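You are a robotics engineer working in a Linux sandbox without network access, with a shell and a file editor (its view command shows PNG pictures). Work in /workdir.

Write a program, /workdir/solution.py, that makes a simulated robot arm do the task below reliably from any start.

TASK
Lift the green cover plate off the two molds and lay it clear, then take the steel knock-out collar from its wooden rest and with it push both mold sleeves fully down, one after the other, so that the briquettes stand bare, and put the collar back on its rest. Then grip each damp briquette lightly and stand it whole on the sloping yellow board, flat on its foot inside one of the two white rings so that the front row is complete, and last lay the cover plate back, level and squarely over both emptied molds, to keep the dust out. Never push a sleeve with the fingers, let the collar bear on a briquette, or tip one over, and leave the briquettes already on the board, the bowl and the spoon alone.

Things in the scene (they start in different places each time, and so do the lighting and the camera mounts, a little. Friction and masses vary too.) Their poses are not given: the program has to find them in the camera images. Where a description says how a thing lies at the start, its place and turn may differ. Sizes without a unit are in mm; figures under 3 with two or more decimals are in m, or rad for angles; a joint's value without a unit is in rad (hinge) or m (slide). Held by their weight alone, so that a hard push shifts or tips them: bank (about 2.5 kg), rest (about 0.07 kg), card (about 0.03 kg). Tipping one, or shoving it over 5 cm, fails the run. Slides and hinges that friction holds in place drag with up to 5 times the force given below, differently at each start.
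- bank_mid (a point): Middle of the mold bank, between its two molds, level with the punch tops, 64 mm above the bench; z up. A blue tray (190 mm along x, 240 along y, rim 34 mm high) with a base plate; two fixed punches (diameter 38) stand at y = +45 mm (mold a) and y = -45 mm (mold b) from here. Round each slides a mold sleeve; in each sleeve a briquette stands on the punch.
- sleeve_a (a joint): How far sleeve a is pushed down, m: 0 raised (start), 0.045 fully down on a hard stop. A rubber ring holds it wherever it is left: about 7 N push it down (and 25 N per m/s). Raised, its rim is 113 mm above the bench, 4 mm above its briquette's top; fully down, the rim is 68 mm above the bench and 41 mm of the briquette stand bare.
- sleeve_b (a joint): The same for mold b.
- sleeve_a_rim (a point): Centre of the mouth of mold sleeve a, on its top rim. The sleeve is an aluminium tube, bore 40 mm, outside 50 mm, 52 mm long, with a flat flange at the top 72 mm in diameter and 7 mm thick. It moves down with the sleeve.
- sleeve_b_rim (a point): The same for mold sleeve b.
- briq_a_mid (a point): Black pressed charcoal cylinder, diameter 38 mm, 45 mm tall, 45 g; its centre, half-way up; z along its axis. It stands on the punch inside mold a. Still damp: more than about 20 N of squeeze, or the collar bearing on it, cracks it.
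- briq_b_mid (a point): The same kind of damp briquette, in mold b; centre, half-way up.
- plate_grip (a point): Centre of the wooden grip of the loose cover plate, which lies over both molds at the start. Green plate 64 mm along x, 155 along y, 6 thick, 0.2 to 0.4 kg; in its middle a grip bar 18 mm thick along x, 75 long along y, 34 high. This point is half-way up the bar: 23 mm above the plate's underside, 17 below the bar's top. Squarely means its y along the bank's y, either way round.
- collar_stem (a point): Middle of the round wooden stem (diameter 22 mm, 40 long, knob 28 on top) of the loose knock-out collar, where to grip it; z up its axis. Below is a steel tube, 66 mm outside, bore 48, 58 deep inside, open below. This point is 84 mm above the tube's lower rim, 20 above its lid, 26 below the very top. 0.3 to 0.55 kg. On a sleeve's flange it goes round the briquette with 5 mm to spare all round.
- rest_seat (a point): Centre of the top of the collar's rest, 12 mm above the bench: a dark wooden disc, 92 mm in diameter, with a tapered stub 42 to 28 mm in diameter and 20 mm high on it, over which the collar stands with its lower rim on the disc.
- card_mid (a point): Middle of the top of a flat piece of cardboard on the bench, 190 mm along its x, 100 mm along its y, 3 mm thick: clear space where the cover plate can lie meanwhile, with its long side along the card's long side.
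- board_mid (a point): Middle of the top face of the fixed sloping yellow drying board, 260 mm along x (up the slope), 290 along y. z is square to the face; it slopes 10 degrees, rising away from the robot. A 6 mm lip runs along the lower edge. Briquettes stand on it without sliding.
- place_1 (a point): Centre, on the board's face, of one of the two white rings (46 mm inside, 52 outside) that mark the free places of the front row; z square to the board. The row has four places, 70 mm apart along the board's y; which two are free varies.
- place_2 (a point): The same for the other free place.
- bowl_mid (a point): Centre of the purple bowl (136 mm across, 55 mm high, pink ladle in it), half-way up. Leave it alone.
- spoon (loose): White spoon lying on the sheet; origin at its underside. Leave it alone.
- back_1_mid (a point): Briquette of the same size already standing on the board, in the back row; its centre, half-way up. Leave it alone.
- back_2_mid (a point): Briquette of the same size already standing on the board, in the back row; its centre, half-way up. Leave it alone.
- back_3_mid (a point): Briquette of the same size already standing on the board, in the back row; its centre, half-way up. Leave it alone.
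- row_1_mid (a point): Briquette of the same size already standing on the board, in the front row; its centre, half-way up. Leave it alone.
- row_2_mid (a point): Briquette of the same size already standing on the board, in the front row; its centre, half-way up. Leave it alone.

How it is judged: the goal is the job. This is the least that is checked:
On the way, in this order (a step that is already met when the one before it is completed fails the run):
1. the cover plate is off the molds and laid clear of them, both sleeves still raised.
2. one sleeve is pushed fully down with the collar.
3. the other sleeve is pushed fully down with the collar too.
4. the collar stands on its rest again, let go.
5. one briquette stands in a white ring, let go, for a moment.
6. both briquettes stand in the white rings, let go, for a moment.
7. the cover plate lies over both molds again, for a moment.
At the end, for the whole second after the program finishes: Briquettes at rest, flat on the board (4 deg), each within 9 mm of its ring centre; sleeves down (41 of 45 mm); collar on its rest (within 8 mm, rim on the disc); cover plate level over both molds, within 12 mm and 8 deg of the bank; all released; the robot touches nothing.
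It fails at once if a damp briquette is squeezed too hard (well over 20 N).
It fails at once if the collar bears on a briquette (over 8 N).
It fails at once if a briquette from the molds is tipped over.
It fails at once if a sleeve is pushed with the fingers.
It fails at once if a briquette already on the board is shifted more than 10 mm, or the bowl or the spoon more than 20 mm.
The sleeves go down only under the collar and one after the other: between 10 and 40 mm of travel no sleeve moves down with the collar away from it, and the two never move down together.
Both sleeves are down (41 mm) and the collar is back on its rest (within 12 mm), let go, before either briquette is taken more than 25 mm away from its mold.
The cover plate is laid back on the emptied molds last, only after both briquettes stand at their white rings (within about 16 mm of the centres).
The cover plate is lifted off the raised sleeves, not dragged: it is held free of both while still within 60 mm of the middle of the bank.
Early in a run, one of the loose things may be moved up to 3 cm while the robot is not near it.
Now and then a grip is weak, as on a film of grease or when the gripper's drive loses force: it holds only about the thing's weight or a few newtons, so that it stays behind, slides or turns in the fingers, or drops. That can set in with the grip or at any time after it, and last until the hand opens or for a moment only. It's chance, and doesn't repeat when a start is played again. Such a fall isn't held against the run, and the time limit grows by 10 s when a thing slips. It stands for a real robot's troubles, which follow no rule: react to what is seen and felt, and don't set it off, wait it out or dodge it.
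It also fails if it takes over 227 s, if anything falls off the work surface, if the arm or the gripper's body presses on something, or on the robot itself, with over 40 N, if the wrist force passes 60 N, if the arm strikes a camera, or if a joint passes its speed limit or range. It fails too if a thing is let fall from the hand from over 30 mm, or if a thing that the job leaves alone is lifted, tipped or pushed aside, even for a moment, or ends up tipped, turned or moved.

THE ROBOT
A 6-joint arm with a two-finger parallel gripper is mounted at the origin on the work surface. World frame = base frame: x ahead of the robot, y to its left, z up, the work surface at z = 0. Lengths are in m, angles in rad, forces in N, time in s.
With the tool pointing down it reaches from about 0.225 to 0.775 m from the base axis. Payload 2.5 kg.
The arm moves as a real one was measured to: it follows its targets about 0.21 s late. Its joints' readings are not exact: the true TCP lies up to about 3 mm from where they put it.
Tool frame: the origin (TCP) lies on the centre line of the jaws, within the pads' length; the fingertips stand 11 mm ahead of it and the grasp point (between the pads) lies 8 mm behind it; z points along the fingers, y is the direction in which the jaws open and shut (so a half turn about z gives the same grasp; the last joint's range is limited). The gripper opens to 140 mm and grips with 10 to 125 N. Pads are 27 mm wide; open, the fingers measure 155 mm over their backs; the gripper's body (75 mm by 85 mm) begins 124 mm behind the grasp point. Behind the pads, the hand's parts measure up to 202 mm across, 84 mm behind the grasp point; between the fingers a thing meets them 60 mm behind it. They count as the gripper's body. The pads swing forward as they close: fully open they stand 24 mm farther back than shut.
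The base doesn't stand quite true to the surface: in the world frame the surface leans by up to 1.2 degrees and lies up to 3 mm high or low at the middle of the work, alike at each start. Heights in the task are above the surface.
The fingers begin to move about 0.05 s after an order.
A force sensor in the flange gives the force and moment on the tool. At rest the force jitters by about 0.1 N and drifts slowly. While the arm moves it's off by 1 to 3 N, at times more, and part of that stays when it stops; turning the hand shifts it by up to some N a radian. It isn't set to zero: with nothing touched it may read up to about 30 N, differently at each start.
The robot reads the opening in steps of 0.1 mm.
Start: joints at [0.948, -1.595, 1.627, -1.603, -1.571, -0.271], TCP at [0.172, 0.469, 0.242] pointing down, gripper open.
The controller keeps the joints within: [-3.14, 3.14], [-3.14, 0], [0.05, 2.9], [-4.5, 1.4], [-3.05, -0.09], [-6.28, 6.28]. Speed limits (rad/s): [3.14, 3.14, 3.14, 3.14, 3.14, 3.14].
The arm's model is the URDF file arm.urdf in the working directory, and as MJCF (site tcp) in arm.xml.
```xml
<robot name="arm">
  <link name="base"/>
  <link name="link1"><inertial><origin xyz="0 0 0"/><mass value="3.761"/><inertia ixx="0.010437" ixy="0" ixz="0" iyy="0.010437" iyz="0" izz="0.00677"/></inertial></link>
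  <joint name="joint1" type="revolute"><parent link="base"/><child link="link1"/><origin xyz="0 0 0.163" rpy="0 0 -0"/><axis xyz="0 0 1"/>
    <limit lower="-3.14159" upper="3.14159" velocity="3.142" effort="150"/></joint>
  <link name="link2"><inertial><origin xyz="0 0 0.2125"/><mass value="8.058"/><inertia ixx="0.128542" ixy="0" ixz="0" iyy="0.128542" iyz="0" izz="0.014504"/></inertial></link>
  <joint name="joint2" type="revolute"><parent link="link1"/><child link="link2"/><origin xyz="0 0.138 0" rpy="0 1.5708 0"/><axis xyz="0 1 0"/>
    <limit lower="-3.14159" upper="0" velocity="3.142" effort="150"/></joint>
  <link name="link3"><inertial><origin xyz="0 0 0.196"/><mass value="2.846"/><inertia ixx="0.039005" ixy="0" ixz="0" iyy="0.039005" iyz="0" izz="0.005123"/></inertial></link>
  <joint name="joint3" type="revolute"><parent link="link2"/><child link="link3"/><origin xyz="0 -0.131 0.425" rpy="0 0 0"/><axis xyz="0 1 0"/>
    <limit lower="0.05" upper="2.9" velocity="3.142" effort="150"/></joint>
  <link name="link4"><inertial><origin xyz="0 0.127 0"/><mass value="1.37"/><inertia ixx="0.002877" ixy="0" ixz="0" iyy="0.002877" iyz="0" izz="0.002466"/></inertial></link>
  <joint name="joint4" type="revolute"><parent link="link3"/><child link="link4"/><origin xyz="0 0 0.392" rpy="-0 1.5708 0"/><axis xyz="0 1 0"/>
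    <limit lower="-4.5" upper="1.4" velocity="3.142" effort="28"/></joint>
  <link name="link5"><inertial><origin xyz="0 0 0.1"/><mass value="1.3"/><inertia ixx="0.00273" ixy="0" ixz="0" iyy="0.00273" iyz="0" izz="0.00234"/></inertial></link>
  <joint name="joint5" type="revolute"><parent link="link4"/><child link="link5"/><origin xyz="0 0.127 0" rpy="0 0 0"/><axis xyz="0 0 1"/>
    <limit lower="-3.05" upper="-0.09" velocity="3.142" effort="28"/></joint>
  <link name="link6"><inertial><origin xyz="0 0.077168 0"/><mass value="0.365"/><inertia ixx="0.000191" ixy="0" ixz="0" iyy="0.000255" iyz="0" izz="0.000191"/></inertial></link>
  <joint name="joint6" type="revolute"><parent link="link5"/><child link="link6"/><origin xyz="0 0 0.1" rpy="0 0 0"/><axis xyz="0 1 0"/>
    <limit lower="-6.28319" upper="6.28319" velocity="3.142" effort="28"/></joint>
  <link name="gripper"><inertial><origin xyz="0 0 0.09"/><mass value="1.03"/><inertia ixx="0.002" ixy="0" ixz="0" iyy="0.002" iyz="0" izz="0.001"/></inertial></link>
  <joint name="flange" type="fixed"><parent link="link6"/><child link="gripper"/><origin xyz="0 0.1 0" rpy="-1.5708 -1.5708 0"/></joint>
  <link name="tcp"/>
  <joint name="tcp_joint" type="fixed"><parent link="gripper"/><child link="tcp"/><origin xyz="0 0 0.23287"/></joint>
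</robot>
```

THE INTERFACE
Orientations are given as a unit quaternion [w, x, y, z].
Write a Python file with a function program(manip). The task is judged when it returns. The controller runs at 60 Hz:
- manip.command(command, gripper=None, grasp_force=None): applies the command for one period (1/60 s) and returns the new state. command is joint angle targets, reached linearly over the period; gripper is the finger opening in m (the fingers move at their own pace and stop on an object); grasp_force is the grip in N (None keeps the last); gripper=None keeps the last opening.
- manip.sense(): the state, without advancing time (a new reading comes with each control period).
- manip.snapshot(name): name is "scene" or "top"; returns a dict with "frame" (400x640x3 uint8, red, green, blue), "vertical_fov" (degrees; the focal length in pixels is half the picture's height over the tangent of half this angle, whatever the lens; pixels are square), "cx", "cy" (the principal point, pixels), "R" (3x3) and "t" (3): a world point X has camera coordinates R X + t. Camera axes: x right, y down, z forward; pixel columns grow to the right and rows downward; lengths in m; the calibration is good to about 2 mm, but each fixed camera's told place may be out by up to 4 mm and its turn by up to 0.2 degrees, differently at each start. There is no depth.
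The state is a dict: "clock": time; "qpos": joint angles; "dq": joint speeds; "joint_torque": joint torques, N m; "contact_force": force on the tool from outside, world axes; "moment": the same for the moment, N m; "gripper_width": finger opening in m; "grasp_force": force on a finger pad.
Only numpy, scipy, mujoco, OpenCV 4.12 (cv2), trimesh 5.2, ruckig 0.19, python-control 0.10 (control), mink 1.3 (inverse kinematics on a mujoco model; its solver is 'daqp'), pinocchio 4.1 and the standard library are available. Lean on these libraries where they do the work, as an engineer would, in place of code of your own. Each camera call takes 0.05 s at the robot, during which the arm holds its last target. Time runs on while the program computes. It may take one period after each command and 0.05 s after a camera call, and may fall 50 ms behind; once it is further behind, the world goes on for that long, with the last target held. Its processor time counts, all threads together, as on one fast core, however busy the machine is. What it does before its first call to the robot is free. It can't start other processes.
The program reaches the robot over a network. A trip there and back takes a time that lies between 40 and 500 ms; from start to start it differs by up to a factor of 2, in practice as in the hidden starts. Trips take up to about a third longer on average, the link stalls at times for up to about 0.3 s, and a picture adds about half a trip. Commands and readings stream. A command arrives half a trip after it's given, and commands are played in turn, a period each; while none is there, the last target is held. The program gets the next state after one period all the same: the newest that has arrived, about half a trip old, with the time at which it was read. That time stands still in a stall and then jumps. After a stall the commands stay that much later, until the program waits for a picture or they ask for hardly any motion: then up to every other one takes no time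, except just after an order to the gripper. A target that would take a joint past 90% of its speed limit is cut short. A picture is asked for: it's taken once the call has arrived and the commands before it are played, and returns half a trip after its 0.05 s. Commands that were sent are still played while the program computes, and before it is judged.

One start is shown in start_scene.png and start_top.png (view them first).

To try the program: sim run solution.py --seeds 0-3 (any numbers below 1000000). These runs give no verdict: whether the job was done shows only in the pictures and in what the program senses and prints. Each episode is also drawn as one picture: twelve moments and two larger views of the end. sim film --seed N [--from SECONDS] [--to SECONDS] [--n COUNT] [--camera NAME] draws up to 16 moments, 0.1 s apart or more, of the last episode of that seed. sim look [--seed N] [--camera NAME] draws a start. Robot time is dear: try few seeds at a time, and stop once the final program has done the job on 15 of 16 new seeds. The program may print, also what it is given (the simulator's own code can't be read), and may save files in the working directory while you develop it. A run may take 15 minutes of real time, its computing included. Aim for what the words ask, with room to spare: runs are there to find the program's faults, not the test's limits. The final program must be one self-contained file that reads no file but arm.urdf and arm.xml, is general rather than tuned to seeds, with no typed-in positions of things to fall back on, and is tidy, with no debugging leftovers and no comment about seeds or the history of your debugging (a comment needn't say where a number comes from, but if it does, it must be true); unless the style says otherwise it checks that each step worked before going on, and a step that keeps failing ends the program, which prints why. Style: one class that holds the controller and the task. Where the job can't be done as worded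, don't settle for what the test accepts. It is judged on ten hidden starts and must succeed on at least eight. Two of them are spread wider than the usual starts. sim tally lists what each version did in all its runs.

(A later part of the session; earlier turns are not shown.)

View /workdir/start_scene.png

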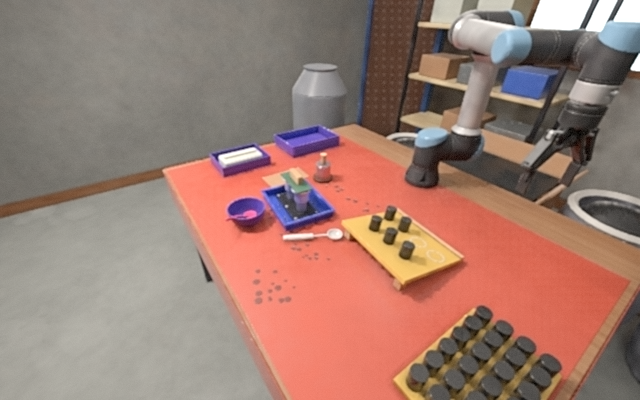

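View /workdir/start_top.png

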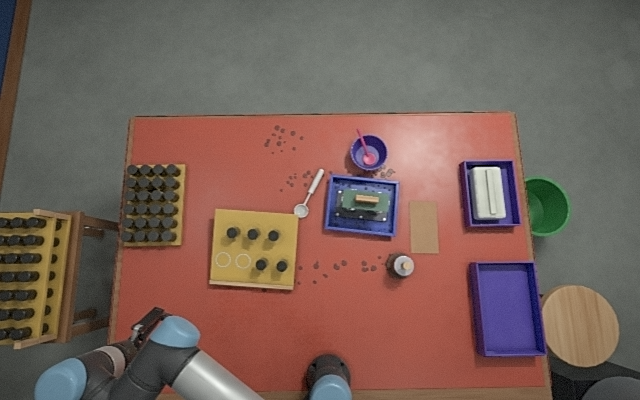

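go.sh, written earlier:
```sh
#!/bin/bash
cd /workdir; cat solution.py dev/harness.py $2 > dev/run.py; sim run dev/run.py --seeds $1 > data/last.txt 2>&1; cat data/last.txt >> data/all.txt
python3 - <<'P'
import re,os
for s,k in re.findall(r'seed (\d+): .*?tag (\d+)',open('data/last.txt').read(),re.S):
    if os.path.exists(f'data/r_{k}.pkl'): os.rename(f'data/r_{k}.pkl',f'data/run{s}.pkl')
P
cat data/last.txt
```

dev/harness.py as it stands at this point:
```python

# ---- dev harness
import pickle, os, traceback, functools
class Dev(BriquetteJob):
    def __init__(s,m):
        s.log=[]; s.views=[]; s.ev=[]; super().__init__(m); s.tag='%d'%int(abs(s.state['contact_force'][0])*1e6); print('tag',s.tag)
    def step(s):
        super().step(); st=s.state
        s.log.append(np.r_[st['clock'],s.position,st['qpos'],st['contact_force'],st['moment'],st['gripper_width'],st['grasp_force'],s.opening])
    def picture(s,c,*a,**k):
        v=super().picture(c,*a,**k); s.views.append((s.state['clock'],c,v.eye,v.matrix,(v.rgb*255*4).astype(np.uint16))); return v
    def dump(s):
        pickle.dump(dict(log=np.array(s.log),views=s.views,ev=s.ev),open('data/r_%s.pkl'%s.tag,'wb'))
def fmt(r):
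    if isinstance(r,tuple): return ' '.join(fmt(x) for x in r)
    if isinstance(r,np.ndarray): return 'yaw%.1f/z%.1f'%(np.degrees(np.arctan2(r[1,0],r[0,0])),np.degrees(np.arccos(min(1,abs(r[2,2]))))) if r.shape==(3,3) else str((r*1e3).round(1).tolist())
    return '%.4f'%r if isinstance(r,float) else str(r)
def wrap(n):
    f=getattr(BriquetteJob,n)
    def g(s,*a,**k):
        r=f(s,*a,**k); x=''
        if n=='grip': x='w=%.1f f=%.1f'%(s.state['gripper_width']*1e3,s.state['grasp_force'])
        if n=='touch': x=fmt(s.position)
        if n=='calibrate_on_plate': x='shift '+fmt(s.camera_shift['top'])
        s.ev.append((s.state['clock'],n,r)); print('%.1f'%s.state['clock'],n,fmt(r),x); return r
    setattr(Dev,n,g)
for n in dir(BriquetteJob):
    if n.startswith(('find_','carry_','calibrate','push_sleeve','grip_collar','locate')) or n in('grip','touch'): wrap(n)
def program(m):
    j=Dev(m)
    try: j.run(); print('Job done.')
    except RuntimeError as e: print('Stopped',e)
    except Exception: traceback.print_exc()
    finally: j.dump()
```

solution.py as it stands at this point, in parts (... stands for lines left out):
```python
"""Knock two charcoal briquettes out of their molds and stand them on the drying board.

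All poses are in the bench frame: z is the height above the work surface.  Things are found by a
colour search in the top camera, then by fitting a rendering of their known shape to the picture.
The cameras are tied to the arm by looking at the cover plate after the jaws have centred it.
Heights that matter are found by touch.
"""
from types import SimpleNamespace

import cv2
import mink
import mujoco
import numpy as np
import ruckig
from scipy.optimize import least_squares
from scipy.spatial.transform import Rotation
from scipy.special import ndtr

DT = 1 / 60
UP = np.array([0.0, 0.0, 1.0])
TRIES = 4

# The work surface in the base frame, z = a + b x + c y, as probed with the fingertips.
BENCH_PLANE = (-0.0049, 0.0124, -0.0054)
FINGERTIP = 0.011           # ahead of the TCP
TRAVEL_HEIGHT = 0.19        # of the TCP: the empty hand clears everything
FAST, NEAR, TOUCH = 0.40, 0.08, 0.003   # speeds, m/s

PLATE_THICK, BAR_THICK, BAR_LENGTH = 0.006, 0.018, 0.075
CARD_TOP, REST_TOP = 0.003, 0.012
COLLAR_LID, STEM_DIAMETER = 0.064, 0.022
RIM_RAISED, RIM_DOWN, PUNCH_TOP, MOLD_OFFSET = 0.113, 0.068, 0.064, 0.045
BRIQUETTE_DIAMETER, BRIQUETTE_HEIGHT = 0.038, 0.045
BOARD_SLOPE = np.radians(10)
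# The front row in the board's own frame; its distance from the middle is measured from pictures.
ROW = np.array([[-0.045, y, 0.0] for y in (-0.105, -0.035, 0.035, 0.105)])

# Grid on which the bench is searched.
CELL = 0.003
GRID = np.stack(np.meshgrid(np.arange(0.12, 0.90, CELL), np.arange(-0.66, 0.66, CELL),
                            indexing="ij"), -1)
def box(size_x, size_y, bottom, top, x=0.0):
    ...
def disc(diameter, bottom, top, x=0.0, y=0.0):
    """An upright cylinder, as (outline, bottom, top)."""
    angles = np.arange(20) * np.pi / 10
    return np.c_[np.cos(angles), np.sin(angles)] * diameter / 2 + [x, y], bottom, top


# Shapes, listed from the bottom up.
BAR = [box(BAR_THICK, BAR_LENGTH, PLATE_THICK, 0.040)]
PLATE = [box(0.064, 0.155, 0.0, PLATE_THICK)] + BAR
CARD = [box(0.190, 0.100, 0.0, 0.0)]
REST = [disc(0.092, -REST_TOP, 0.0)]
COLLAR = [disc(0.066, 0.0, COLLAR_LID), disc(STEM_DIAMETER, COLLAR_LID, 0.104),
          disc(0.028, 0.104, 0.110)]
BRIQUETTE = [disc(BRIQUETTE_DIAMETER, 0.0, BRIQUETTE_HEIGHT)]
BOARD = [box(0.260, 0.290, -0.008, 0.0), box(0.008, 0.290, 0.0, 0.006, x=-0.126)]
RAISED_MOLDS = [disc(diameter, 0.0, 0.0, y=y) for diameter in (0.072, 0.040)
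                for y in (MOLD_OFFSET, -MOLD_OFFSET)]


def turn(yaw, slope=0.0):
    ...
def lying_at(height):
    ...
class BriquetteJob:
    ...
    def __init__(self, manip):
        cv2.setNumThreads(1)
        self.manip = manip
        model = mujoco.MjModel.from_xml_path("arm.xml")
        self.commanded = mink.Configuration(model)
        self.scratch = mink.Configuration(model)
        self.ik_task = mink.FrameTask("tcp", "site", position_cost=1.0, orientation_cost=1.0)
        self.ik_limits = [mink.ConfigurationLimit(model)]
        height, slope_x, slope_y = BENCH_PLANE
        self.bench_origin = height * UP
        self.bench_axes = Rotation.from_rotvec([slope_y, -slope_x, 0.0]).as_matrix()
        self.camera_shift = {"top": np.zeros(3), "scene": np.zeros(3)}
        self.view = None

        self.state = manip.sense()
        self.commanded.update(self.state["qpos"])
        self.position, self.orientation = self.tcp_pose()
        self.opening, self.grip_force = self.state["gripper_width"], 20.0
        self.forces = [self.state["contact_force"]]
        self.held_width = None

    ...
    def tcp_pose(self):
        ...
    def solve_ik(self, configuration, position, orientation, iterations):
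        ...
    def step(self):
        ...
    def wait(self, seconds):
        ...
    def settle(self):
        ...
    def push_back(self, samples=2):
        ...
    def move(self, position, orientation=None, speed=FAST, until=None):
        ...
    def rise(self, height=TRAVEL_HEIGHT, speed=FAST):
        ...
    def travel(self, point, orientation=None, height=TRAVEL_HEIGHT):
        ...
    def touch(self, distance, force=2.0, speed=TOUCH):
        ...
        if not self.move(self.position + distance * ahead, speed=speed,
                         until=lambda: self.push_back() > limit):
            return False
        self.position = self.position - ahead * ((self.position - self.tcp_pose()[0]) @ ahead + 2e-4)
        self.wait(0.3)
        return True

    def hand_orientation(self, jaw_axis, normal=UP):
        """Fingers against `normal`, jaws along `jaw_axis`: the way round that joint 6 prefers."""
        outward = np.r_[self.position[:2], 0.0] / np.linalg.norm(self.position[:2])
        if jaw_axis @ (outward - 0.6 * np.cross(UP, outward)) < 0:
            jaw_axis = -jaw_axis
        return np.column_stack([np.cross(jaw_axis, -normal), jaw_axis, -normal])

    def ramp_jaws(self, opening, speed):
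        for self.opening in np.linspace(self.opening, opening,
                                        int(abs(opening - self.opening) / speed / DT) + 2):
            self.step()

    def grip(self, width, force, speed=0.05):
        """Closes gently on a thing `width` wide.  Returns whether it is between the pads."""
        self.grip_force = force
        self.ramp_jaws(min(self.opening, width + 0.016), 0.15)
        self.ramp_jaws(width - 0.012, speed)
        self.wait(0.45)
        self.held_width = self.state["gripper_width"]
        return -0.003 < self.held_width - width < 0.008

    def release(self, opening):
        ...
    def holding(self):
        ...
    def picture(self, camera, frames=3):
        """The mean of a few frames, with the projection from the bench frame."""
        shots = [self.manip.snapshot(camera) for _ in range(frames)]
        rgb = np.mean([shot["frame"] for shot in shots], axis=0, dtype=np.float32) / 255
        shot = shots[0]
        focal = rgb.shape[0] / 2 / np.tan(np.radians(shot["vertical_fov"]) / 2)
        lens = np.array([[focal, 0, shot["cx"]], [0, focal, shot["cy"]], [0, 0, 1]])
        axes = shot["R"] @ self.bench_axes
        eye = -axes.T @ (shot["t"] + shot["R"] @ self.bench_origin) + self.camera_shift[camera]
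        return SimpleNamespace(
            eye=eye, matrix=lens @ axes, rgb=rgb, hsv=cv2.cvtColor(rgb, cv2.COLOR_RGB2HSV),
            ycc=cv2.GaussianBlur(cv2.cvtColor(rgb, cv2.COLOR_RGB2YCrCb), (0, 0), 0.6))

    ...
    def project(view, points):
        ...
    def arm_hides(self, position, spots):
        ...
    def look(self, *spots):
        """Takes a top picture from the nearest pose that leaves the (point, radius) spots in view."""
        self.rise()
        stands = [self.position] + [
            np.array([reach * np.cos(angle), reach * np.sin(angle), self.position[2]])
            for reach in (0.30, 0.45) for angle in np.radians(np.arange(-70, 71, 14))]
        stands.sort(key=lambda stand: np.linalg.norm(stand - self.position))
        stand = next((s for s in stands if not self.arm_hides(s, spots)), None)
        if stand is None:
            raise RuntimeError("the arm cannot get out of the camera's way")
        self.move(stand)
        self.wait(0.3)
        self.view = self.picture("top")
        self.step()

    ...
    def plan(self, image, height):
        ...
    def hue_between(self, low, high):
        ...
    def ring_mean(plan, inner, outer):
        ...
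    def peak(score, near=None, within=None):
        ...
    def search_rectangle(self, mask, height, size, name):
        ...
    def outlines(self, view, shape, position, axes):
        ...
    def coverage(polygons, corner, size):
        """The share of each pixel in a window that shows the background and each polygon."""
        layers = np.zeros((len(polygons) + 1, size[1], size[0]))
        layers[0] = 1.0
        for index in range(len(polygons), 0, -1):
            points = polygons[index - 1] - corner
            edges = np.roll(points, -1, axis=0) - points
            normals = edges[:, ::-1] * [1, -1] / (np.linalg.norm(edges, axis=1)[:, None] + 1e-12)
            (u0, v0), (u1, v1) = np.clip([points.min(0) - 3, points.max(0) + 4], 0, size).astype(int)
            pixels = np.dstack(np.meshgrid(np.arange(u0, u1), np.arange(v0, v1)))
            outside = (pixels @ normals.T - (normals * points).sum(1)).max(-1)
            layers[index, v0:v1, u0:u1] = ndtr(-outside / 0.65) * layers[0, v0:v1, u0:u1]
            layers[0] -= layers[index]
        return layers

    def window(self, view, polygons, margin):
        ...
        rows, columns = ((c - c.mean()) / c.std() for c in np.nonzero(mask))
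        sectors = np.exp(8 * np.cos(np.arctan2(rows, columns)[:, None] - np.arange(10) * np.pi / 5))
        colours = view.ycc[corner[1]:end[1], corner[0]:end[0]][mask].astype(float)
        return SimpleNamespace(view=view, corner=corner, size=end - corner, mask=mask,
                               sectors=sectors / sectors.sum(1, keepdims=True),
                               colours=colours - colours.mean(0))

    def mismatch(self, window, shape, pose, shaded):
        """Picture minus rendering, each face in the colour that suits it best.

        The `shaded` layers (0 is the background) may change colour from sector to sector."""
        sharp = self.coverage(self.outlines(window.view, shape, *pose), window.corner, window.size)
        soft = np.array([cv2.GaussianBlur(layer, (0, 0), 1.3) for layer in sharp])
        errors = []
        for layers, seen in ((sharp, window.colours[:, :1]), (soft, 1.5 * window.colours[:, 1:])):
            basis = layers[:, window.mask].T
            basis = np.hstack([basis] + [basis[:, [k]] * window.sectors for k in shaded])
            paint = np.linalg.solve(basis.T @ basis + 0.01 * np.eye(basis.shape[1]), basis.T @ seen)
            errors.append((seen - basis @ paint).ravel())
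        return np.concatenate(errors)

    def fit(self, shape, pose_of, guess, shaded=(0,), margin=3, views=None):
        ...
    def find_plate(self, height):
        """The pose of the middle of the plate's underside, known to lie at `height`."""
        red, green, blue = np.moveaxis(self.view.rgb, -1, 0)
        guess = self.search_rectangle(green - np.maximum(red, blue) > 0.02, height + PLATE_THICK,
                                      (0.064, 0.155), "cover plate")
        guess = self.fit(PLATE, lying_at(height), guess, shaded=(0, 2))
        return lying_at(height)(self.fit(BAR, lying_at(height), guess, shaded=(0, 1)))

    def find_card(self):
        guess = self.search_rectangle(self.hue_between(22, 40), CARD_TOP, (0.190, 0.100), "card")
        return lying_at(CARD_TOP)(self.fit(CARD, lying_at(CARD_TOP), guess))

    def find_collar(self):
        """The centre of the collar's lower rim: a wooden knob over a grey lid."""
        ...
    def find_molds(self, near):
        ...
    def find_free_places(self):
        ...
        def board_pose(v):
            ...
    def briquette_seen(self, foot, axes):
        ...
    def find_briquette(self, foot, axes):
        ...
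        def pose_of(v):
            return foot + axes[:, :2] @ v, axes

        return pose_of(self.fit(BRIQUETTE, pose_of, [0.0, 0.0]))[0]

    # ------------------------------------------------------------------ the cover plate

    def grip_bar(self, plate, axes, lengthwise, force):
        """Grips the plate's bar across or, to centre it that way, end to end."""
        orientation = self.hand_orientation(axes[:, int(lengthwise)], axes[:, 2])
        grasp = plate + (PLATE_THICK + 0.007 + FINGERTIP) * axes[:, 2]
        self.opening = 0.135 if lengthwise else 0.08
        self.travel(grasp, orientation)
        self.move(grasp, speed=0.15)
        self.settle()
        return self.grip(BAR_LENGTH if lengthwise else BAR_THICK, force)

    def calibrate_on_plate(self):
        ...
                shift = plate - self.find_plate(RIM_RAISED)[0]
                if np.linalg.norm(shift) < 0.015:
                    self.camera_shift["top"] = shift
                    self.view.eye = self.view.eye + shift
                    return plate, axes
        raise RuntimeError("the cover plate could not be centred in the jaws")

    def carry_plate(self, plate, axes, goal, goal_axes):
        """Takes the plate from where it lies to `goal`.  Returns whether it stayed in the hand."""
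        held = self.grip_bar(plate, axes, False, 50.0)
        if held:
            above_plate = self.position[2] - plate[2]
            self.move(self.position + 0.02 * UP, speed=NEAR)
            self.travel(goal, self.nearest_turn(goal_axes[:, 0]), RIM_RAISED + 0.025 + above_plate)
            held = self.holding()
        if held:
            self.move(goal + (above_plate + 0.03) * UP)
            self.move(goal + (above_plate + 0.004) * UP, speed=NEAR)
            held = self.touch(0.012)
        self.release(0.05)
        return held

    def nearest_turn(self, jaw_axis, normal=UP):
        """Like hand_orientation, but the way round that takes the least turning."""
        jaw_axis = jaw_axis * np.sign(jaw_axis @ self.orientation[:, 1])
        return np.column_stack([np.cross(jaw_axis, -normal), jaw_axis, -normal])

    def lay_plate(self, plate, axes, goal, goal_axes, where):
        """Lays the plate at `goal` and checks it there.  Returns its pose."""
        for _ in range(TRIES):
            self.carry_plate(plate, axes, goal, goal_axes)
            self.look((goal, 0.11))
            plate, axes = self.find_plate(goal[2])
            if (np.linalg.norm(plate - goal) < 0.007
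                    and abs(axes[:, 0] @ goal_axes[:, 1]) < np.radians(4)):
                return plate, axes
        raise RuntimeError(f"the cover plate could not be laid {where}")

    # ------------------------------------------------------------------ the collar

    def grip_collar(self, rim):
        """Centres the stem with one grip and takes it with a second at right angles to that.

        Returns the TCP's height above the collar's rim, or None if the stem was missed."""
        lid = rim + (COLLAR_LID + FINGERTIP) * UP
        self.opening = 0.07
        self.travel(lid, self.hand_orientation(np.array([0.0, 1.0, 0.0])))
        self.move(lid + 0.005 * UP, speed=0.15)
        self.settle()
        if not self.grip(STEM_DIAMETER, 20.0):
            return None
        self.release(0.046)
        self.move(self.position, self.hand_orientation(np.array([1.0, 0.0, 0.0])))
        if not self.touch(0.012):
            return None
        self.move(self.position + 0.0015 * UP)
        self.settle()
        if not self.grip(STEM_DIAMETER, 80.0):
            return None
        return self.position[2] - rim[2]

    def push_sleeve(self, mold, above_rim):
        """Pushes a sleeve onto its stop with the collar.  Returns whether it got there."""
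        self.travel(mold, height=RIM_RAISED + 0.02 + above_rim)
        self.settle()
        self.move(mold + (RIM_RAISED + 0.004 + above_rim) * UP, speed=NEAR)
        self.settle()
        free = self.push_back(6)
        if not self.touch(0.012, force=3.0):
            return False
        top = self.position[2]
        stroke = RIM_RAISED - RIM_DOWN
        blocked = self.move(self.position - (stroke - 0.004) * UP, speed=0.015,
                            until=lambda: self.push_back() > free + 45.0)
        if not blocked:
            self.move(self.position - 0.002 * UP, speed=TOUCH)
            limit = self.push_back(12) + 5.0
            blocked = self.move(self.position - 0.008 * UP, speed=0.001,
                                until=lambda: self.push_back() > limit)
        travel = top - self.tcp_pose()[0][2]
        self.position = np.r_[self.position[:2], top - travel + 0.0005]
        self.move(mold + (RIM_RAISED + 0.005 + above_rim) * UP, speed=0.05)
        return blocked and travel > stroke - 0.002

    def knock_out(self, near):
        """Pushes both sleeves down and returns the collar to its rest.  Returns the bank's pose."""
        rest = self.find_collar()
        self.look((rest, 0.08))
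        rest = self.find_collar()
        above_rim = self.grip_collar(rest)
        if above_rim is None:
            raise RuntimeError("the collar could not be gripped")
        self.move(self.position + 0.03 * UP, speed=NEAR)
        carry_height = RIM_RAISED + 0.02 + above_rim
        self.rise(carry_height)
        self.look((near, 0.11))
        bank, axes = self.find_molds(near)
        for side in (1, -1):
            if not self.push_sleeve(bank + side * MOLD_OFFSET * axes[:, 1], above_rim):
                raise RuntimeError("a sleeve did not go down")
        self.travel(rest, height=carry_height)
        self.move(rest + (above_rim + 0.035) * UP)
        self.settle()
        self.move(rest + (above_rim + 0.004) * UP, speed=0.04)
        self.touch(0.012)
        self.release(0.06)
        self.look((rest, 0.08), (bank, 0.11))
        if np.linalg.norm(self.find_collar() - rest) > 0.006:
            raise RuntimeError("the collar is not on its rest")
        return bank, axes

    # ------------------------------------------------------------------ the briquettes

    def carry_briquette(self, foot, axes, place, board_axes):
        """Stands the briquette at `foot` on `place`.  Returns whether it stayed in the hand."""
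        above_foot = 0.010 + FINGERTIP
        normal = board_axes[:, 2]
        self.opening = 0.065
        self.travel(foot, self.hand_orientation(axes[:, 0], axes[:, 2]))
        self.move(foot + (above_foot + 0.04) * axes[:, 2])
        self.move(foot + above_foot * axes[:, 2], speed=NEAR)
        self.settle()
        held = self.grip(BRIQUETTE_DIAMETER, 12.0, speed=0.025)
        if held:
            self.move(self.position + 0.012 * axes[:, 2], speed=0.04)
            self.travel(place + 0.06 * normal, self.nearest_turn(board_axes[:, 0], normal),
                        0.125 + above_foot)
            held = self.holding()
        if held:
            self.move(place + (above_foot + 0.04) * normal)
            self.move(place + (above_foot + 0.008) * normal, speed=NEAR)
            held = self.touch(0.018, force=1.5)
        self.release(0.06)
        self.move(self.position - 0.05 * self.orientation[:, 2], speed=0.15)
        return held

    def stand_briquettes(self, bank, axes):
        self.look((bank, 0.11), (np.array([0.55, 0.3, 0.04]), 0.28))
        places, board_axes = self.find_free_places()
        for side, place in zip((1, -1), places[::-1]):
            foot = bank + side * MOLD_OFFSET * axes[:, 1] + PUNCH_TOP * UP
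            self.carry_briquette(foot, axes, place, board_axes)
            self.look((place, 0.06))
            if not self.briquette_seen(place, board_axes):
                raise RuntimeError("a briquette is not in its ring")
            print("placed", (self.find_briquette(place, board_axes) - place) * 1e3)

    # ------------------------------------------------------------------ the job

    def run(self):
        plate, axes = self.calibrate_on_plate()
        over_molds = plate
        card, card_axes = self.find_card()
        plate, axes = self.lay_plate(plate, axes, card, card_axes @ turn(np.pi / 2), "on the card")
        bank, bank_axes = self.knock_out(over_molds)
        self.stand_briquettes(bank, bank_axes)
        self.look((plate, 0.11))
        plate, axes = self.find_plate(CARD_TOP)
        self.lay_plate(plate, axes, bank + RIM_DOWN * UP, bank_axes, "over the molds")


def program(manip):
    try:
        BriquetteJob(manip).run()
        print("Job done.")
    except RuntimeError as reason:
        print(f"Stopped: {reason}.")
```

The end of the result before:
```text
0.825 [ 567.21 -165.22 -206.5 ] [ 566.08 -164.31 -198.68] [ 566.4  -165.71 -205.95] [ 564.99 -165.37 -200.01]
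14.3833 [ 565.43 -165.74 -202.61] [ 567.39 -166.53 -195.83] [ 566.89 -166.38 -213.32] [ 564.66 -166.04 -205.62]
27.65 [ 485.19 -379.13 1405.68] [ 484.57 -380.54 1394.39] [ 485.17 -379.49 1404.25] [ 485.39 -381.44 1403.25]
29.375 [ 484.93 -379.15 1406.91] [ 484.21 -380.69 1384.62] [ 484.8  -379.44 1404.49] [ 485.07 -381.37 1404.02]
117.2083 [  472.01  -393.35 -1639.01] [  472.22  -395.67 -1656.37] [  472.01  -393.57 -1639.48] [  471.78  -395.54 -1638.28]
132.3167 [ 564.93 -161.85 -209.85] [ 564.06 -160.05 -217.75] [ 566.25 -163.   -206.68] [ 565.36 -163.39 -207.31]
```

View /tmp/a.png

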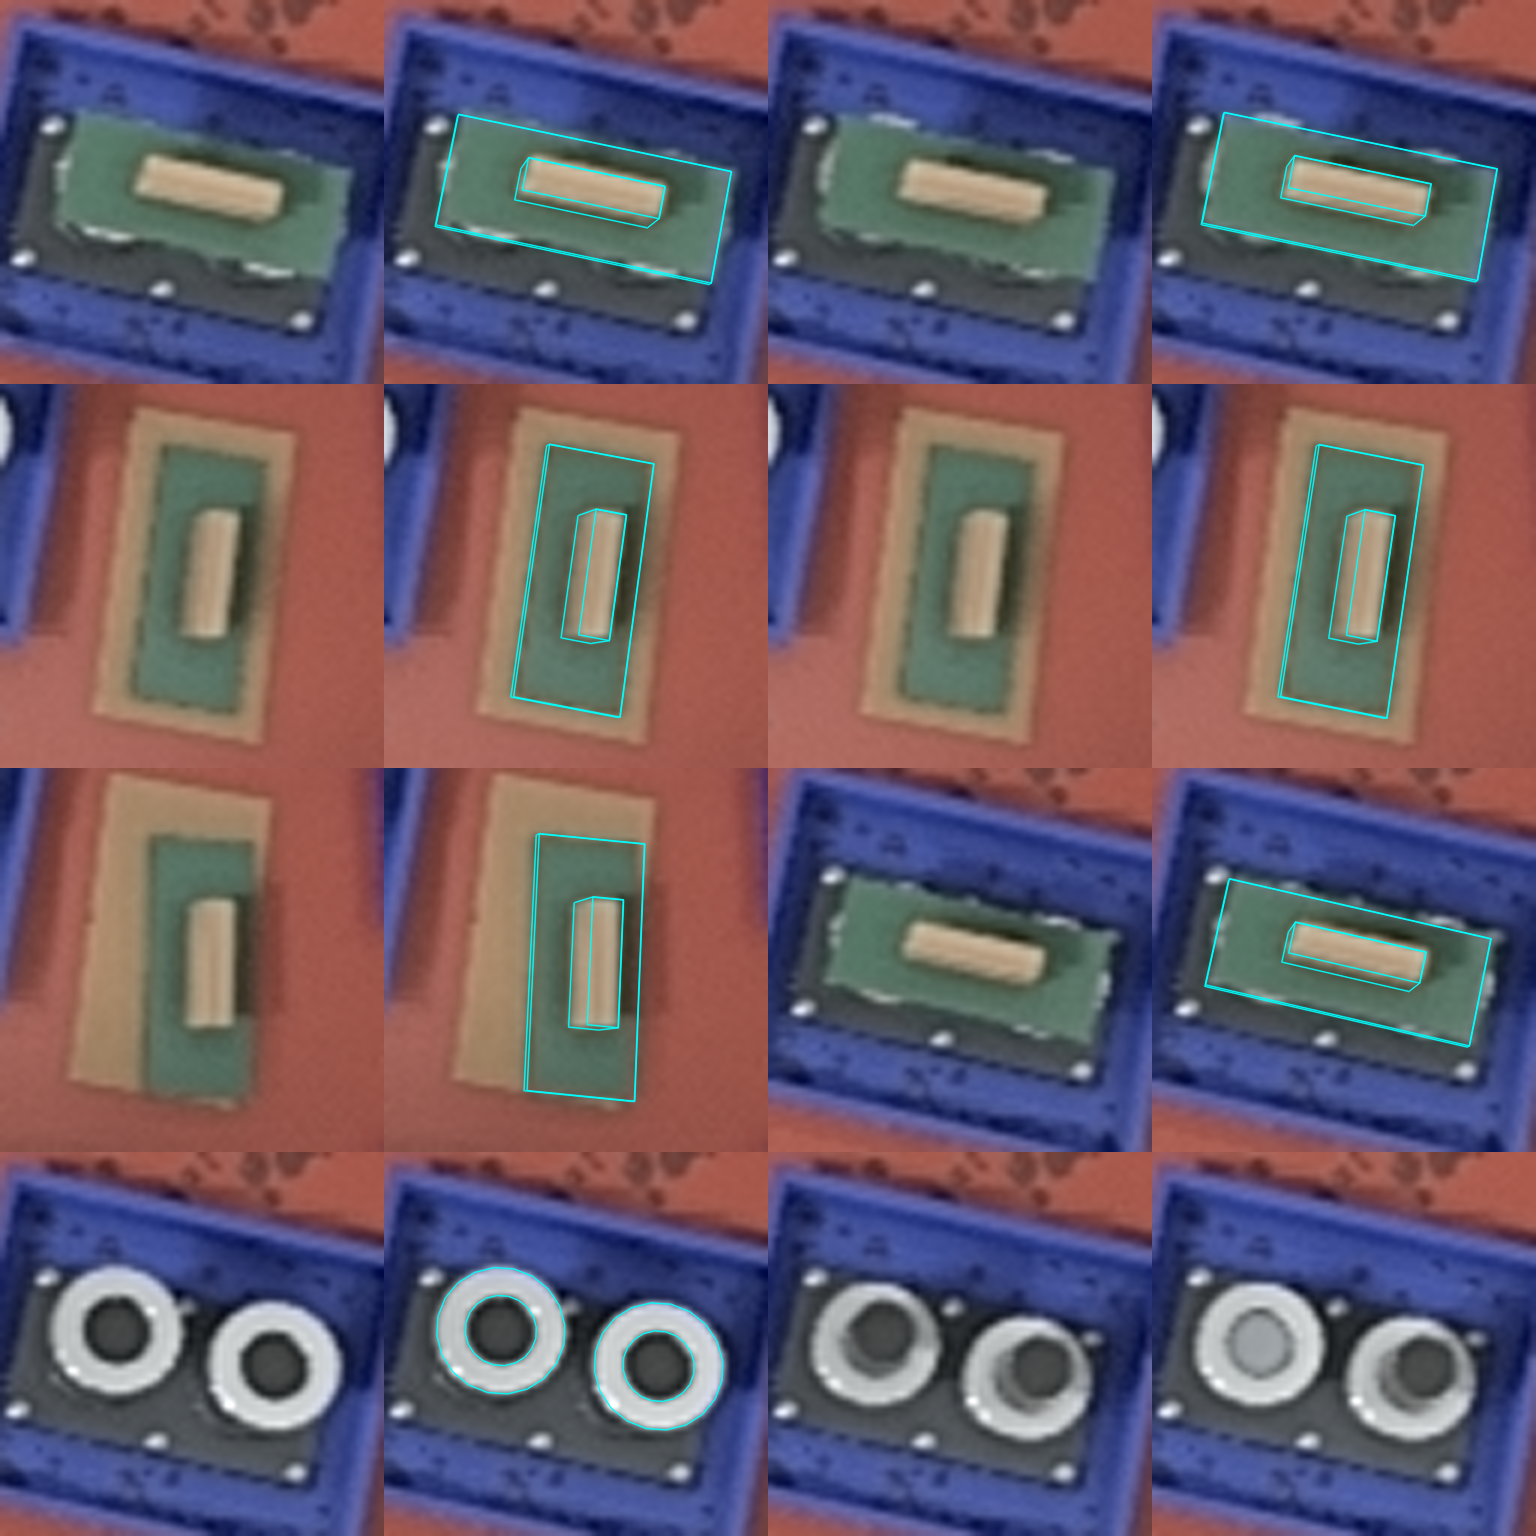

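```bash
cd /workdir; python3 - <<'E'
t=open('solution.py').read()
def rep(a,b,n=1):
    global t
    assert t.count(a)>=1,a
    t=t.replace(a,b)
def between(a,b,new):
    global t
    i=t.index(a); j=t.index(b,i); t=t[:i]+new+t[j:]
rep("The cameras are tied to the arm by looking at the cover plate after the jaws have centred it.","The camera is tied to the arm by standing the collar on a raised sleeve and looking at it there.")
rep("(-0.0049, 0.0124, -0.0054)","(-0.0045, 0.0114, -0.0054)")
rep("FAST, NEAR, TOUCH = 0.40, 0.08, 0.003   # speeds, m/s","FAST, NEAR, WARY, TOUCH = 0.40, 0.08, 0.02, 0.003   # speeds, m/s")
rep("COLLAR_LID, STEM_DIAMETER = 0.064, 0.022","COLLAR_LID, KNOB_DIAMETER = 0.064, 0.028")
rep("""disc(STEM_DIAMETER, COLLAR_LID, 0.104),
          disc(0.028, 0.104, 0.110)]""","""disc(0.022, COLLAR_LID, 0.104),
          disc(KNOB_DIAMETER, 0.104, 0.110)]""")
rep("""BAR = [box(BAR_THICK, BAR_LENGTH, PLATE_THICK, 0.040)]
PLATE = [box(0.064, 0.155, 0.0, PLATE_THICK)] + BAR""","PLATE = [box(0.064, 0.155, 0.0, PLATE_THICK), box(BAR_THICK, 0.075, PLATE_THICK, 0.040)]")
rep("PLATE_THICK, BAR_THICK, BAR_LENGTH = 0.006, 0.018, 0.075","PLATE_THICK, BAR_THICK = 0.006, 0.018")
between("    def hand_orientation","    def ramp_jaws",'''    def set_down(self, position, wary_speed=WARY, touch_speed=TOUCH, doubt=0.004):
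        """Lowers the held thing until it stands, expected with the TCP at `position` +- `doubt`.

        The last 40 mm are felt for too, since the thing may have slid down in the fingers."""
        ahead = self.orientation[:, 2]
        self.move(position - (doubt + 0.04) * ahead)
        if self.touch(0.04, 3.5, wary_speed):
            self.move(self.position - 0.002 * ahead, speed=WARY)
        return self.touch(2 * doubt + 0.012, 1.5, touch_speed)

    def hand_orientation(self, jaw_axis, normal=UP):
        """Fingers against `normal`, jaws along `jaw_axis`, the shorter way round if joint 6 allows."""
        jaw_axis = jaw_axis if jaw_axis @ self.orientation[:, 1] >= 0 else -jaw_axis
        if abs(self.commanded.q[5] - np.arcsin(np.clip(jaw_axis @ self.orientation[:, 0], -1, 1))) > 4:
            jaw_axis = -jaw_axis
        return np.column_stack([np.cross(jaw_axis, -normal), jaw_axis, -normal])

''')
rep("return -0.003 < self.held_width - width < 0.008","return -0.005 < self.held_width - width < 0.004")
between("    def look(","        stand = next",'''    def look(self, *spots, then=None):
        """Takes a top picture with the (point, radius) spots in view, on the way to point `then`."""
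        self.rise()
        then = self.position if then is None else then
        stands = [self.position] + [
            np.array([reach * np.cos(angle), reach * np.sin(angle), self.position[2]])
            for reach in (0.30, 0.45) for angle in np.radians(np.arange(-70, 71, 14))]
        stands.sort(key=lambda s: np.linalg.norm(s - self.position) + 2 * np.linalg.norm(s - then))
''')
rep("""    def mismatch(self, window, shape, pose, shaded):""","    def mismatch(self, window, polygons, shaded):")
rep("self.coverage(self.outlines(window.view, shape, *pose), window.corner","self.coverage(polygons, window.corner")
between("    def fit(","    def find_card",'''    def fit(self, shape, pose_of, guess, shaded=(0,), margin=3, views=None, beneath=None):
        """Refines the parameters `guess` of `pose_of` until the rendered shape matches the views.

        `beneath` is a (shape, position, axes) that is known to lie under it."""
        def polygons(view, v):
            return (self.outlines(view, *beneath) if beneath else []) + self.outlines(view, shape, *pose_of(v))

        for _ in range(2):
            windows = [self.window(view, self.outlines(view, shape, *pose_of(guess)), margin)
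                       for view in views or [self.view]]
            guess = least_squares(
                lambda v: np.concatenate([self.mismatch(w, polygons(w.view, v), shaded) for w in windows]),
                guess, loss="soft_l1", f_scale=0.03, x_scale="jac", max_nfev=12, ftol=1e-3, xtol=None).x
        return guess

    def find_plate(self, height):
        """The pose of the middle of the plate's underside, known to lie at `height`."""
        red, green, blue = np.moveaxis(self.view.rgb, -1, 0)
        guess = self.search_rectangle(green - np.maximum(red, blue) > 0.02, height + PLATE_THICK,
                                      (0.064, 0.155), "cover plate")
        return lying_at(height)(self.fit(PLATE, lying_at(height), guess, shaded=(0, 2, 3)))

''')
rep("""            pixels = np.dstack(np.meshgrid(np.arange(u0, u1), np.arange(v0, v1)))
""","""            pixels = np.stack(np.meshgrid(np.arange(u0, u1), np.arange(v0, v1)), -1)
""")
between("    def grip_bar","def program",'''    def carry_plate(self, plate, axes, goal, goal_axes):
        """Takes the plate by its bar to `goal`.  Returns whether it stayed in the hand."""
        above_plate = PLATE_THICK + 0.005 + FINGERTIP
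        grasp = plate + above_plate * axes[:, 2]
        self.opening = 0.09
        self.travel(grasp, self.hand_orientation(axes[:, 0], axes[:, 2]))
        self.move(grasp, speed=0.15)
        self.settle()
        held = self.grip(BAR_THICK, CARRY_FORCE)
        if held:
            self.move(self.position + 0.02 * UP, speed=NEAR)
            self.travel(goal, self.hand_orientation(goal_axes[:, 0]), RIM_RAISED + 0.04 + above_plate)
            held = self.holding() and self.set_down(goal + above_plate * UP)
        self.release(0.05)
        return held

    def lay_plate(self, plate, goal, goal_axes, where):
        """Lays the plate, last seen at `plate`, at `goal` and checks it there."""
        self.look((plate, 0.11), then=plate)
        plate, axes = self.find_plate(plate[2])
        for _ in range(TRIES):
            if not self.carry_plate(plate, axes, goal, goal_axes):
                raise RuntimeError("the plate slipped")
            self.look((goal, 0.11))
            plate, axes = self.find_plate(goal[2])
            if (np.linalg.norm(plate - goal) < 0.008
                    and abs(axes[:, 0] @ goal_axes[:, 1]) < np.radians(4)):
                return
        raise RuntimeError(f"the cover plate could not be laid {where}")

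    # ------------------------------------------------------------------ the collar

    def grip_collar(self, rim, centre):
        """Grips the collar's stem.  To `centre` it, a first grip is made at right angles."""
        grasp = rim + COLLAR_GRASP * UP
        self.opening = 0.07
        self.travel(grasp, self.hand_orientation(np.eye(3)[int(centre)]), max(TRAVEL_HEIGHT, rim[2] + 0.135))
        self.move(grasp, speed=0.15)
        self.settle()
        if centre:
            self.grip(KNOB_DIAMETER, CARRY_FORCE)
            self.release(0.055)
            self.move(grasp, self.hand_orientation(np.eye(3)[0]))
            self.settle()
        return self.grip(KNOB_DIAMETER, CARRY_FORCE)

    def calibrate(self, bank, axes):
        """Stands the held collar on mold a, looks where it seems to be, and corrects the camera."""
        rim = bank + MOLD_OFFSET * axes[:, 1] + RIM_RAISED * UP
        self.travel(rim, height=COLLAR_CARRY)
        if not self.set_down(rim + COLLAR_GRASP * UP, wary_speed=0.012):
            raise RuntimeError("the collar slipped")
        self.release(0.06)
        self.rise(RIM_RAISED + 0.135)
        self.look((rim, 0.11))
        seen = self.fit(COLLAR, lying_at(RIM_RAISED), rim[:2], shaded=(0, 5, 6),
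                        beneath=(RAISED_MOLDS, bank + RIM_RAISED * UP, axes))
        shift = rim - np.r_[seen, RIM_RAISED]
        self.camera_shift += shift
        if not self.grip_collar(rim, centre=False):
            raise RuntimeError("the collar could not be gripped")
        return shift

    def push_sleeve(self, mold):
        """Pushes a sleeve onto its stop with the collar.  Returns whether it got there."""
        start = mold + (RIM_RAISED + COLLAR_GRASP) * UP
        self.grip_force = CARRY_FORCE
        self.travel(mold, height=COLLAR_CARRY)
        self.settle()
        free = self.push_back(6)
        if not self.set_down(start):
            return False
        self.grip_force = PUSH_FORCE
        self.wait(0.2)
        top = self.position[2]
        stroke = RIM_RAISED - RIM_DOWN
        blocked = self.move(self.position - (stroke - 0.004) * UP, speed=0.015,
                            until=lambda: self.push_back() > free + 45.0)
        if not blocked:
            self.move(self.position - 0.002 * UP, speed=TOUCH)
            limit = self.push_back(12) + 5.0
            blocked = self.move(self.position - 0.008 * UP, speed=0.001,
                                until=lambda: self.push_back() > limit)
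        travel = top - self.tcp_pose()[0][2]
        print("travel", travel)
        self.position = np.r_[self.position[:2], top - travel + 0.0005]
        self.move(start, speed=0.05)
        return blocked and travel > stroke - 0.002

    def knock_out(self, near):
        """Pushes both sleeves down and returns the collar to its rest.  Returns the bank's pose."""
        rest = self.find_collar()
        self.look((rest, 0.08), (near, 0.11), then=rest)
        rest = self.find_collar()
        bank, axes = self.find_molds(near)
        if not self.grip_collar(rest, centre=True):
            raise RuntimeError("the collar could not be gripped")
        self.move(self.position + 0.03 * UP, speed=NEAR)
        bank = bank + self.calibrate(bank, axes)
        for side in (1, -1):
            if not self.push_sleeve(bank + side * MOLD_OFFSET * axes[:, 1]):
                raise RuntimeError("a sleeve did not go down")
        self.grip_force = CARRY_FORCE
        self.travel(rest, height=COLLAR_CARRY)
        self.set_down(rest + COLLAR_GRASP * UP)
        self.release(0.06)
        self.look((rest, 0.08), (bank, 0.11))
        if np.linalg.norm(self.find_collar() - rest) > 0.006:
            raise RuntimeError("the collar is not on its rest")
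        return bank, axes

    # ------------------------------------------------------------------ the briquettes

    def carry_briquette(self, foot, axes, place, board_axes):
        """Stands the briquette at `foot` on `place`.  Returns whether it stayed in the hand."""
        above_foot = 0.010 + FINGERTIP
        normal = board_axes[:, 2]
        self.opening = 0.065
        self.travel(foot, self.hand_orientation(axes[:, 0], axes[:, 2]))
        self.move(foot + (above_foot + 0.04) * axes[:, 2])
        self.move(foot + above_foot * axes[:, 2], speed=NEAR)
        self.settle()
        held = self.grip(BRIQUETTE_DIAMETER, LIGHT_FORCE, speed=0.025)
        if held:
            self.move(self.position + 0.012 * axes[:, 2], speed=0.04)
            self.travel(place + 0.07 * normal, self.hand_orientation(board_axes[:, 0], normal),
                        0.14 + above_foot)
            held = self.holding() and self.set_down(place + above_foot * normal, touch_speed=0.002,
                                                    doubt=0.007)
        self.release(0.06)
        self.move(self.position - 0.05 * self.orientation[:, 2], speed=0.15)
        return held

    def stand_briquettes(self, bank, axes):
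        self.look((bank, 0.11), (np.array([0.55, 0.3, 0.04]), 0.28))
        places, board_axes = self.find_free_places()
        for side, place in zip((1, -1), places[::-1]):
            foot = bank + side * MOLD_OFFSET * axes[:, 1] + PUNCH_TOP * UP
            self.carry_briquette(foot, axes, place, board_axes)
            self.look((place, 0.06), then=bank)
            if not self.briquette_seen(place, board_axes):
                raise RuntimeError("a briquette is not in its ring")
            print("placed", (self.find_briquette(place, board_axes) - place) * 1e3)

    # ------------------------------------------------------------------ the job

    def run(self):
        self.view = self.picture("top")
        plate, _ = self.find_plate(RIM_RAISED)
        card, card_axes = self.find_card()
        self.lay_plate(plate, card, card_axes @ turn(np.pi / 2), "on the card")
        bank, bank_axes = self.knock_out(plate)
        self.stand_briquettes(bank, bank_axes)
        self.lay_plate(card, bank + RIM_DOWN * UP, bank_axes, "over the molds")


''')
rep("BOARD_SLOPE = np","""COLLAR_GRASP = COLLAR_LID + 0.004 + FINGERTIP       # the TCP above the held collar's rim
COLLAR_CARRY = RIM_RAISED + 0.045 + COLLAR_GRASP    # clear even if the collar has slid down
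BOARD_SLOPE = np""")
rep("\nPLATE_THICK, BAR","LIGHT_FORCE, CARRY_FORCE, PUSH_FORCE = 11.0, 18.0, 70.0   # grips, N\n\nPLATE_THICK, BAR")
rep("""{"top": np.zeros(3), "scene": np.zeros(3)}""","np.zeros(3)")
rep(""" + self.camera_shift[camera]
""","""
        if camera == "top":
            eye = eye + self.camera_shift
""")
open('solution.py','w').write(t)
E
sed -i "/calibrate_on_plate/d; s/    finally: j.dump()/    finally:\n        j.picture('top',1); j.picture('scene',1); j.dump()/" dev/harness.py
time dev/go.sh 1-4
```

```text
seed 1: stopped at 28.27 s: the arm or the gripper's body pressed on something with over 40 N (28.27 s, 0.67 s of it while the program computed)
  peaks (forces smoothed over 0.04 s; joint_speed as a share of its limit): {'wrist_N': 77.99, 'joint_speed': 0.82}
  printed:
    tag 1176475
    0.0 find_plate [593.5, -101.1, 113.0] yaw11.4/z0.0 
    0.0 find_card [582.1, -375.0, 3.0] yaw10.0/z0.0 
    3.2 find_plate [592.7, -101.1, 113.0] yaw12.0/z0.0 
    7.2 grip True w=17.3 f=17.7
    13.1 touch False [582.1, -375.0, 29.0]
    15.1 touch True [582.1, -375.0, 26.2]
    15.8 carry_plate True 
    18.7 find_plate [581.9, -369.1, 3.0] yaw-80.1/z0.0 
    18.7 find_collar [365.0, -359.2, 12.0] 
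    20.5 find_collar [364.6, -359.8, 12.0] 
    20.5 find_molds [594.1, -100.8, 0.0] yaw11.4/z0.0 
    26.5 grip False w=16.1 f=0.0
seed 2: ran (151.08 s, 1.09 s of it while the program computed)
  peaks (forces smoothed over 0.04 s; joint_speed as a share of its limit): {'wrist_N': 14.37, 'joint_speed': 0.7}
  printed:
    tag 337852
    0.0 find_plate [575.0, -186.8, 113.0] yaw-11.0/z0.0 
    0.0 find_card [520.3, -396.3, 3.0] yaw-8.9/z0.0 
    3.4 find_plate [575.1, -186.7, 113.0] yaw-11.0/z0.0 
    7.6 grip True w=17.3 f=18.1
    13.5 touch False [520.3, -396.3, 29.0]
    15.7 touch True [520.3, -396.3, 25.9]
    16.3 carry_plate True 
    19.5 find_plate [521.1, -397.9, 3.0] yaw80.5/z0.0 
    19.5 find_collar [345.1, -360.1, 12.0] 
    21.4 find_collar [345.1, -360.1, 12.0] 
    21.4 find_molds [574.6, -187.5, 0.0] yaw-10.5/z0.0 
    25.4 grip True w=26.7 f=17.5
    29.3 grip True w=26.7 f=17.5
    29.3 grip_collar True 
    36.2 touch False [582.8, -143.2, 196.0]
    38.7 touch True [582.8, -143.2, 192.1]
    45.5 grip True w=26.7 f=17.5
    45.5 grip_collar True 
    45.5 calibrate [-2.2, 0.6, 0.0] 
    49.7 touch False [580.6, -142.6, 196.0]
    52.1 touch True [580.6, -142.6, 192.3]
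    travel 0.0451476057694129
    60.2 push_sleeve True 
    65.0 touch False [564.2, -231.1, 196.0]
    67.3 touch True [564.2, -231.1, 192.7]
    travel 0.04536649259467024
    75.6 push_sleeve True 
    81.0 touch False [345.1, -360.1, 95.0]
    83.3 touch True [345.1, -360.1, 91.8]
    86.7 find_collar [342.6, -359.2, 12.0] 
    87.7 find_briquette [484.3, 236.5, 37.8] 
    87.7 find_briquette [480.8, 306.3, 37.8] 
    87.7 find_free_places [[477.2, 376.3, 37.8], [473.6, 446.2, 37.8]] yaw2.9/z10.0 
    93.8 grip True w=37.4 f=10.8
    100.3 touch False [468.8, 445.9, 65.4]
    105.4 touch True [470.1, 446.0, 57.9]
    106.5 carry_briquette True 
    109.9 find_briquette [475.4, 445.0, 38.1] 
    placed [ 1.75863899 -1.20682053  0.29884935]
    114.7 grip True w=37.4 f=10.8
    121.3 touch False [472.3, 376.0, 65.4]
    126.5 touch True [473.7, 376.1, 57.7]
    127.7 carry_briquette True 
    130.8 find_briquette [478.1, 376.0, 38.0] 
    placed [ 0.94398033 -0.22927315  0.16417294]
    131.8 find_plate [522.7, -419.9, 3.0] yaw76.9/z0.0 
    136.9 grip True w=17.3 f=18.7
    143.0 touch False [572.4, -186.9, 94.0]
    145.6 touch True [572.4, -186.9, 89.9]
    146.2 carry_plate True 
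    149.2 find_plate [571.7, -189.1, 68.0] yaw-10.1/z0.0 
    Job done.
seed 3: ran (142.63 s, 1.18 s of it while the program computed)
  peaks (forces smoothed over 0.04 s; joint_speed as a share of its limit): {'wrist_N': 14.01, 'joint_speed': 0.66}
  printed:
    tag 4006834
    0.0 find_plate [562.0, -176.0, 113.0] yaw2.1/z0.0 
    0.0 find_card [602.4, -378.0, 3.0] yaw4.2/z0.0 
    3.0 find_plate [562.0, -175.9, 113.0] yaw2.1/z0.0 
    7.2 grip True w=17.3 f=18.1
    13.0 touch False [602.4, -378.0, 29.0]
    15.2 touch True [602.4, -378.0, 26.0]
    15.8 carry_plate True 
    18.8 find_plate [605.1, -381.2, 3.0] yaw-86.2/z0.0 
    18.8 find_collar [407.8, -436.0, 12.0] 
    20.6 find_collar [407.8, -436.0, 12.0] 
    20.6 find_molds [561.7, -176.3, 0.0] yaw2.1/z0.0 
    24.4 grip True w=26.7 f=17.5
    28.3 grip True w=26.7 f=17.5
    28.3 grip_collar True 
    35.1 touch False [560.1, -131.3, 196.0]
    37.6 touch True [560.1, -131.3, 191.9]
    44.7 grip True w=26.7 f=17.5
    44.7 grip_collar True 
    44.7 calibrate [-1.4, -0.3, 0.0] 
    48.6 touch False [558.7, -131.6, 196.0]
    51.0 touch True [558.7, -131.6, 192.3]
    travel 0.04514759937777685
    59.1 push_sleeve True 
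    63.7 touch False [561.9, -221.5, 196.0]
    66.0 touch True [561.9, -221.5, 192.7]
    travel 0.045394653200552526
    74.3 push_sleeve True 
    79.7 touch False [407.8, -436.0, 95.0]
    81.8 touch True [407.8, -436.0, 92.1]
    85.0 find_collar [405.5, -435.8, 12.0] 
    85.9 find_briquette [497.3, 159.3, 33.3] 
    85.9 find_briquette [486.1, 299.0, 33.1] 
    85.9 find_free_places [[491.7, 229.2, 33.2], [481.5, 368.8, 33.2]] yaw4.2/z10.0 
    92.1 grip True w=37.4 f=10.8
    98.5 touch False [476.7, 368.5, 60.8]
    101.3 touch True [477.2, 368.5, 57.7]
    102.5 carry_briquette True 
    105.5 find_briquette [481.5, 368.8, 33.2] 
    placed [0.00040439 0.0184786  0.00030842]
    110.3 grip True w=37.4 f=10.8
    116.5 touch False [486.9, 228.8, 60.8]
    119.7 touch True [487.5, 228.9, 57.2]
    120.9 carry_briquette True 
    123.6 find_briquette [491.6, 228.9, 33.2] 
    placed [-0.07474784 -0.28096637 -0.01675332]
    125.2 find_plate [612.5, -401.2, 3.0] yaw-89.7/z0.0 
    130.1 grip True w=17.3 f=18.8
    136.1 touch False [560.3, -176.6, 94.0]
    137.5 touch True [560.3, -176.6, 93.6]
    138.1 carry_plate True 
    140.9 find_plate [559.9, -182.0, 68.0] yaw2.6/z0.0 
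    Job done.
seed 4: ran (144.22 s, 1.36 s of it while the program computed)
  peaks (forces smoothed over 0.04 s; joint_speed as a share of its limit): {'wrist_N': 12.23, 'joint_speed': 0.7}
  printed:
    tag 10117064
    0.0 find_plate [455.7, -102.8, 113.0] yaw-10.2/z0.0 
    0.0 find_card [505.2, -333.5, 3.0] yaw-12.3/z0.0 
    3.1 find_plate [455.7, -102.9, 113.0] yaw-10.1/z0.0 
    7.3 grip True w=17.3 f=17.7
    13.2 touch False [505.2, -333.5, 29.0]
    15.2 touch True [505.2, -333.5, 26.4]
    15.8 carry_plate True 
    18.8 find_plate [498.5, -332.6, 3.0] yaw77.7/z0.0 
    18.8 find_collar [345.0, -287.5, 12.0] 
    19.8 find_collar [345.0, -287.5, 12.0] 
    19.8 find_molds [456.6, -103.7, 0.0] yaw-10.8/z0.0 
    24.9 grip True w=26.7 f=17.6
    28.8 grip True w=26.7 f=17.4
    28.8 grip_collar True 
    35.5 touch False [465.0, -59.5, 196.0]
    38.0 touch True [465.0, -59.5, 192.2]
    44.8 grip True w=26.7 f=17.4
    44.8 grip_collar True 
    44.8 calibrate [0.1, -0.4, 0.0] 
    48.8 touch False [465.2, -60.0, 196.0]
    51.2 touch True [465.2, -60.0, 192.5]
    travel 0.04545589496944294
    59.5 push_sleeve True 
    64.3 touch False [448.3, -148.4, 196.0]
    66.5 touch True [448.3, -148.4, 192.8]
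    travel 0.04569600404450322
    75.1 push_sleeve True 
    80.3 touch False [345.0, -287.5, 95.0]
    82.5 touch True [345.0, -287.5, 92.0]
    85.6 find_collar [343.8, -287.5, 12.0] 
    86.5 find_briquette [412.8, 223.5, 35.1] 
    86.5 find_briquette [386.9, 431.6, 35.1] 
    86.5 find_free_places [[404.2, 292.8, 35.1], [395.6, 362.3, 35.1]] yaw7.1/z10.0 
    92.6 grip True w=37.4 f=10.8
    98.8 touch False [390.7, 361.7, 62.7]
    102.2 touch True [391.5, 361.8, 58.3]
    103.4 carry_briquette True 
    106.4 find_briquette [396.2, 362.3, 35.2] 
    placed [ 0.59541195 -0.04708585  0.10316241]
    111.0 grip True w=37.5 f=10.9
    117.2 touch False [399.4, 292.2, 62.7]
    120.6 touch True [400.1, 292.3, 58.4]
    121.8 carry_briquette True 
    124.6 find_briquette [404.6, 292.9, 35.2] 
    placed [0.41814286 0.0082136  0.07334585]
    125.5 find_plate [482.1, -348.5, 3.0] yaw85.2/z0.0 
    130.4 grip True w=17.3 f=18.6
    136.6 touch False [456.7, -104.2, 94.0]
    139.2 touch True [456.7, -104.2, 89.8]
    139.8 carry_plate True 
    142.4 find_plate [453.1, -108.1, 68.0] yaw-10.3/z0.0 
    Job done.
seed 1 drawn, picture: /workdir/pics/film_23_1.png
seed 2 drawn, picture: /workdir/pics/film_23_2.png
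seed 3 drawn, picture: /workdir/pics/film_23_3.png
seed 4 drawn, picture: /workdir/pics/film_23_4.png
4 run

real	6m21.051s
user	0m0.127s
sys	0m0.024s
```

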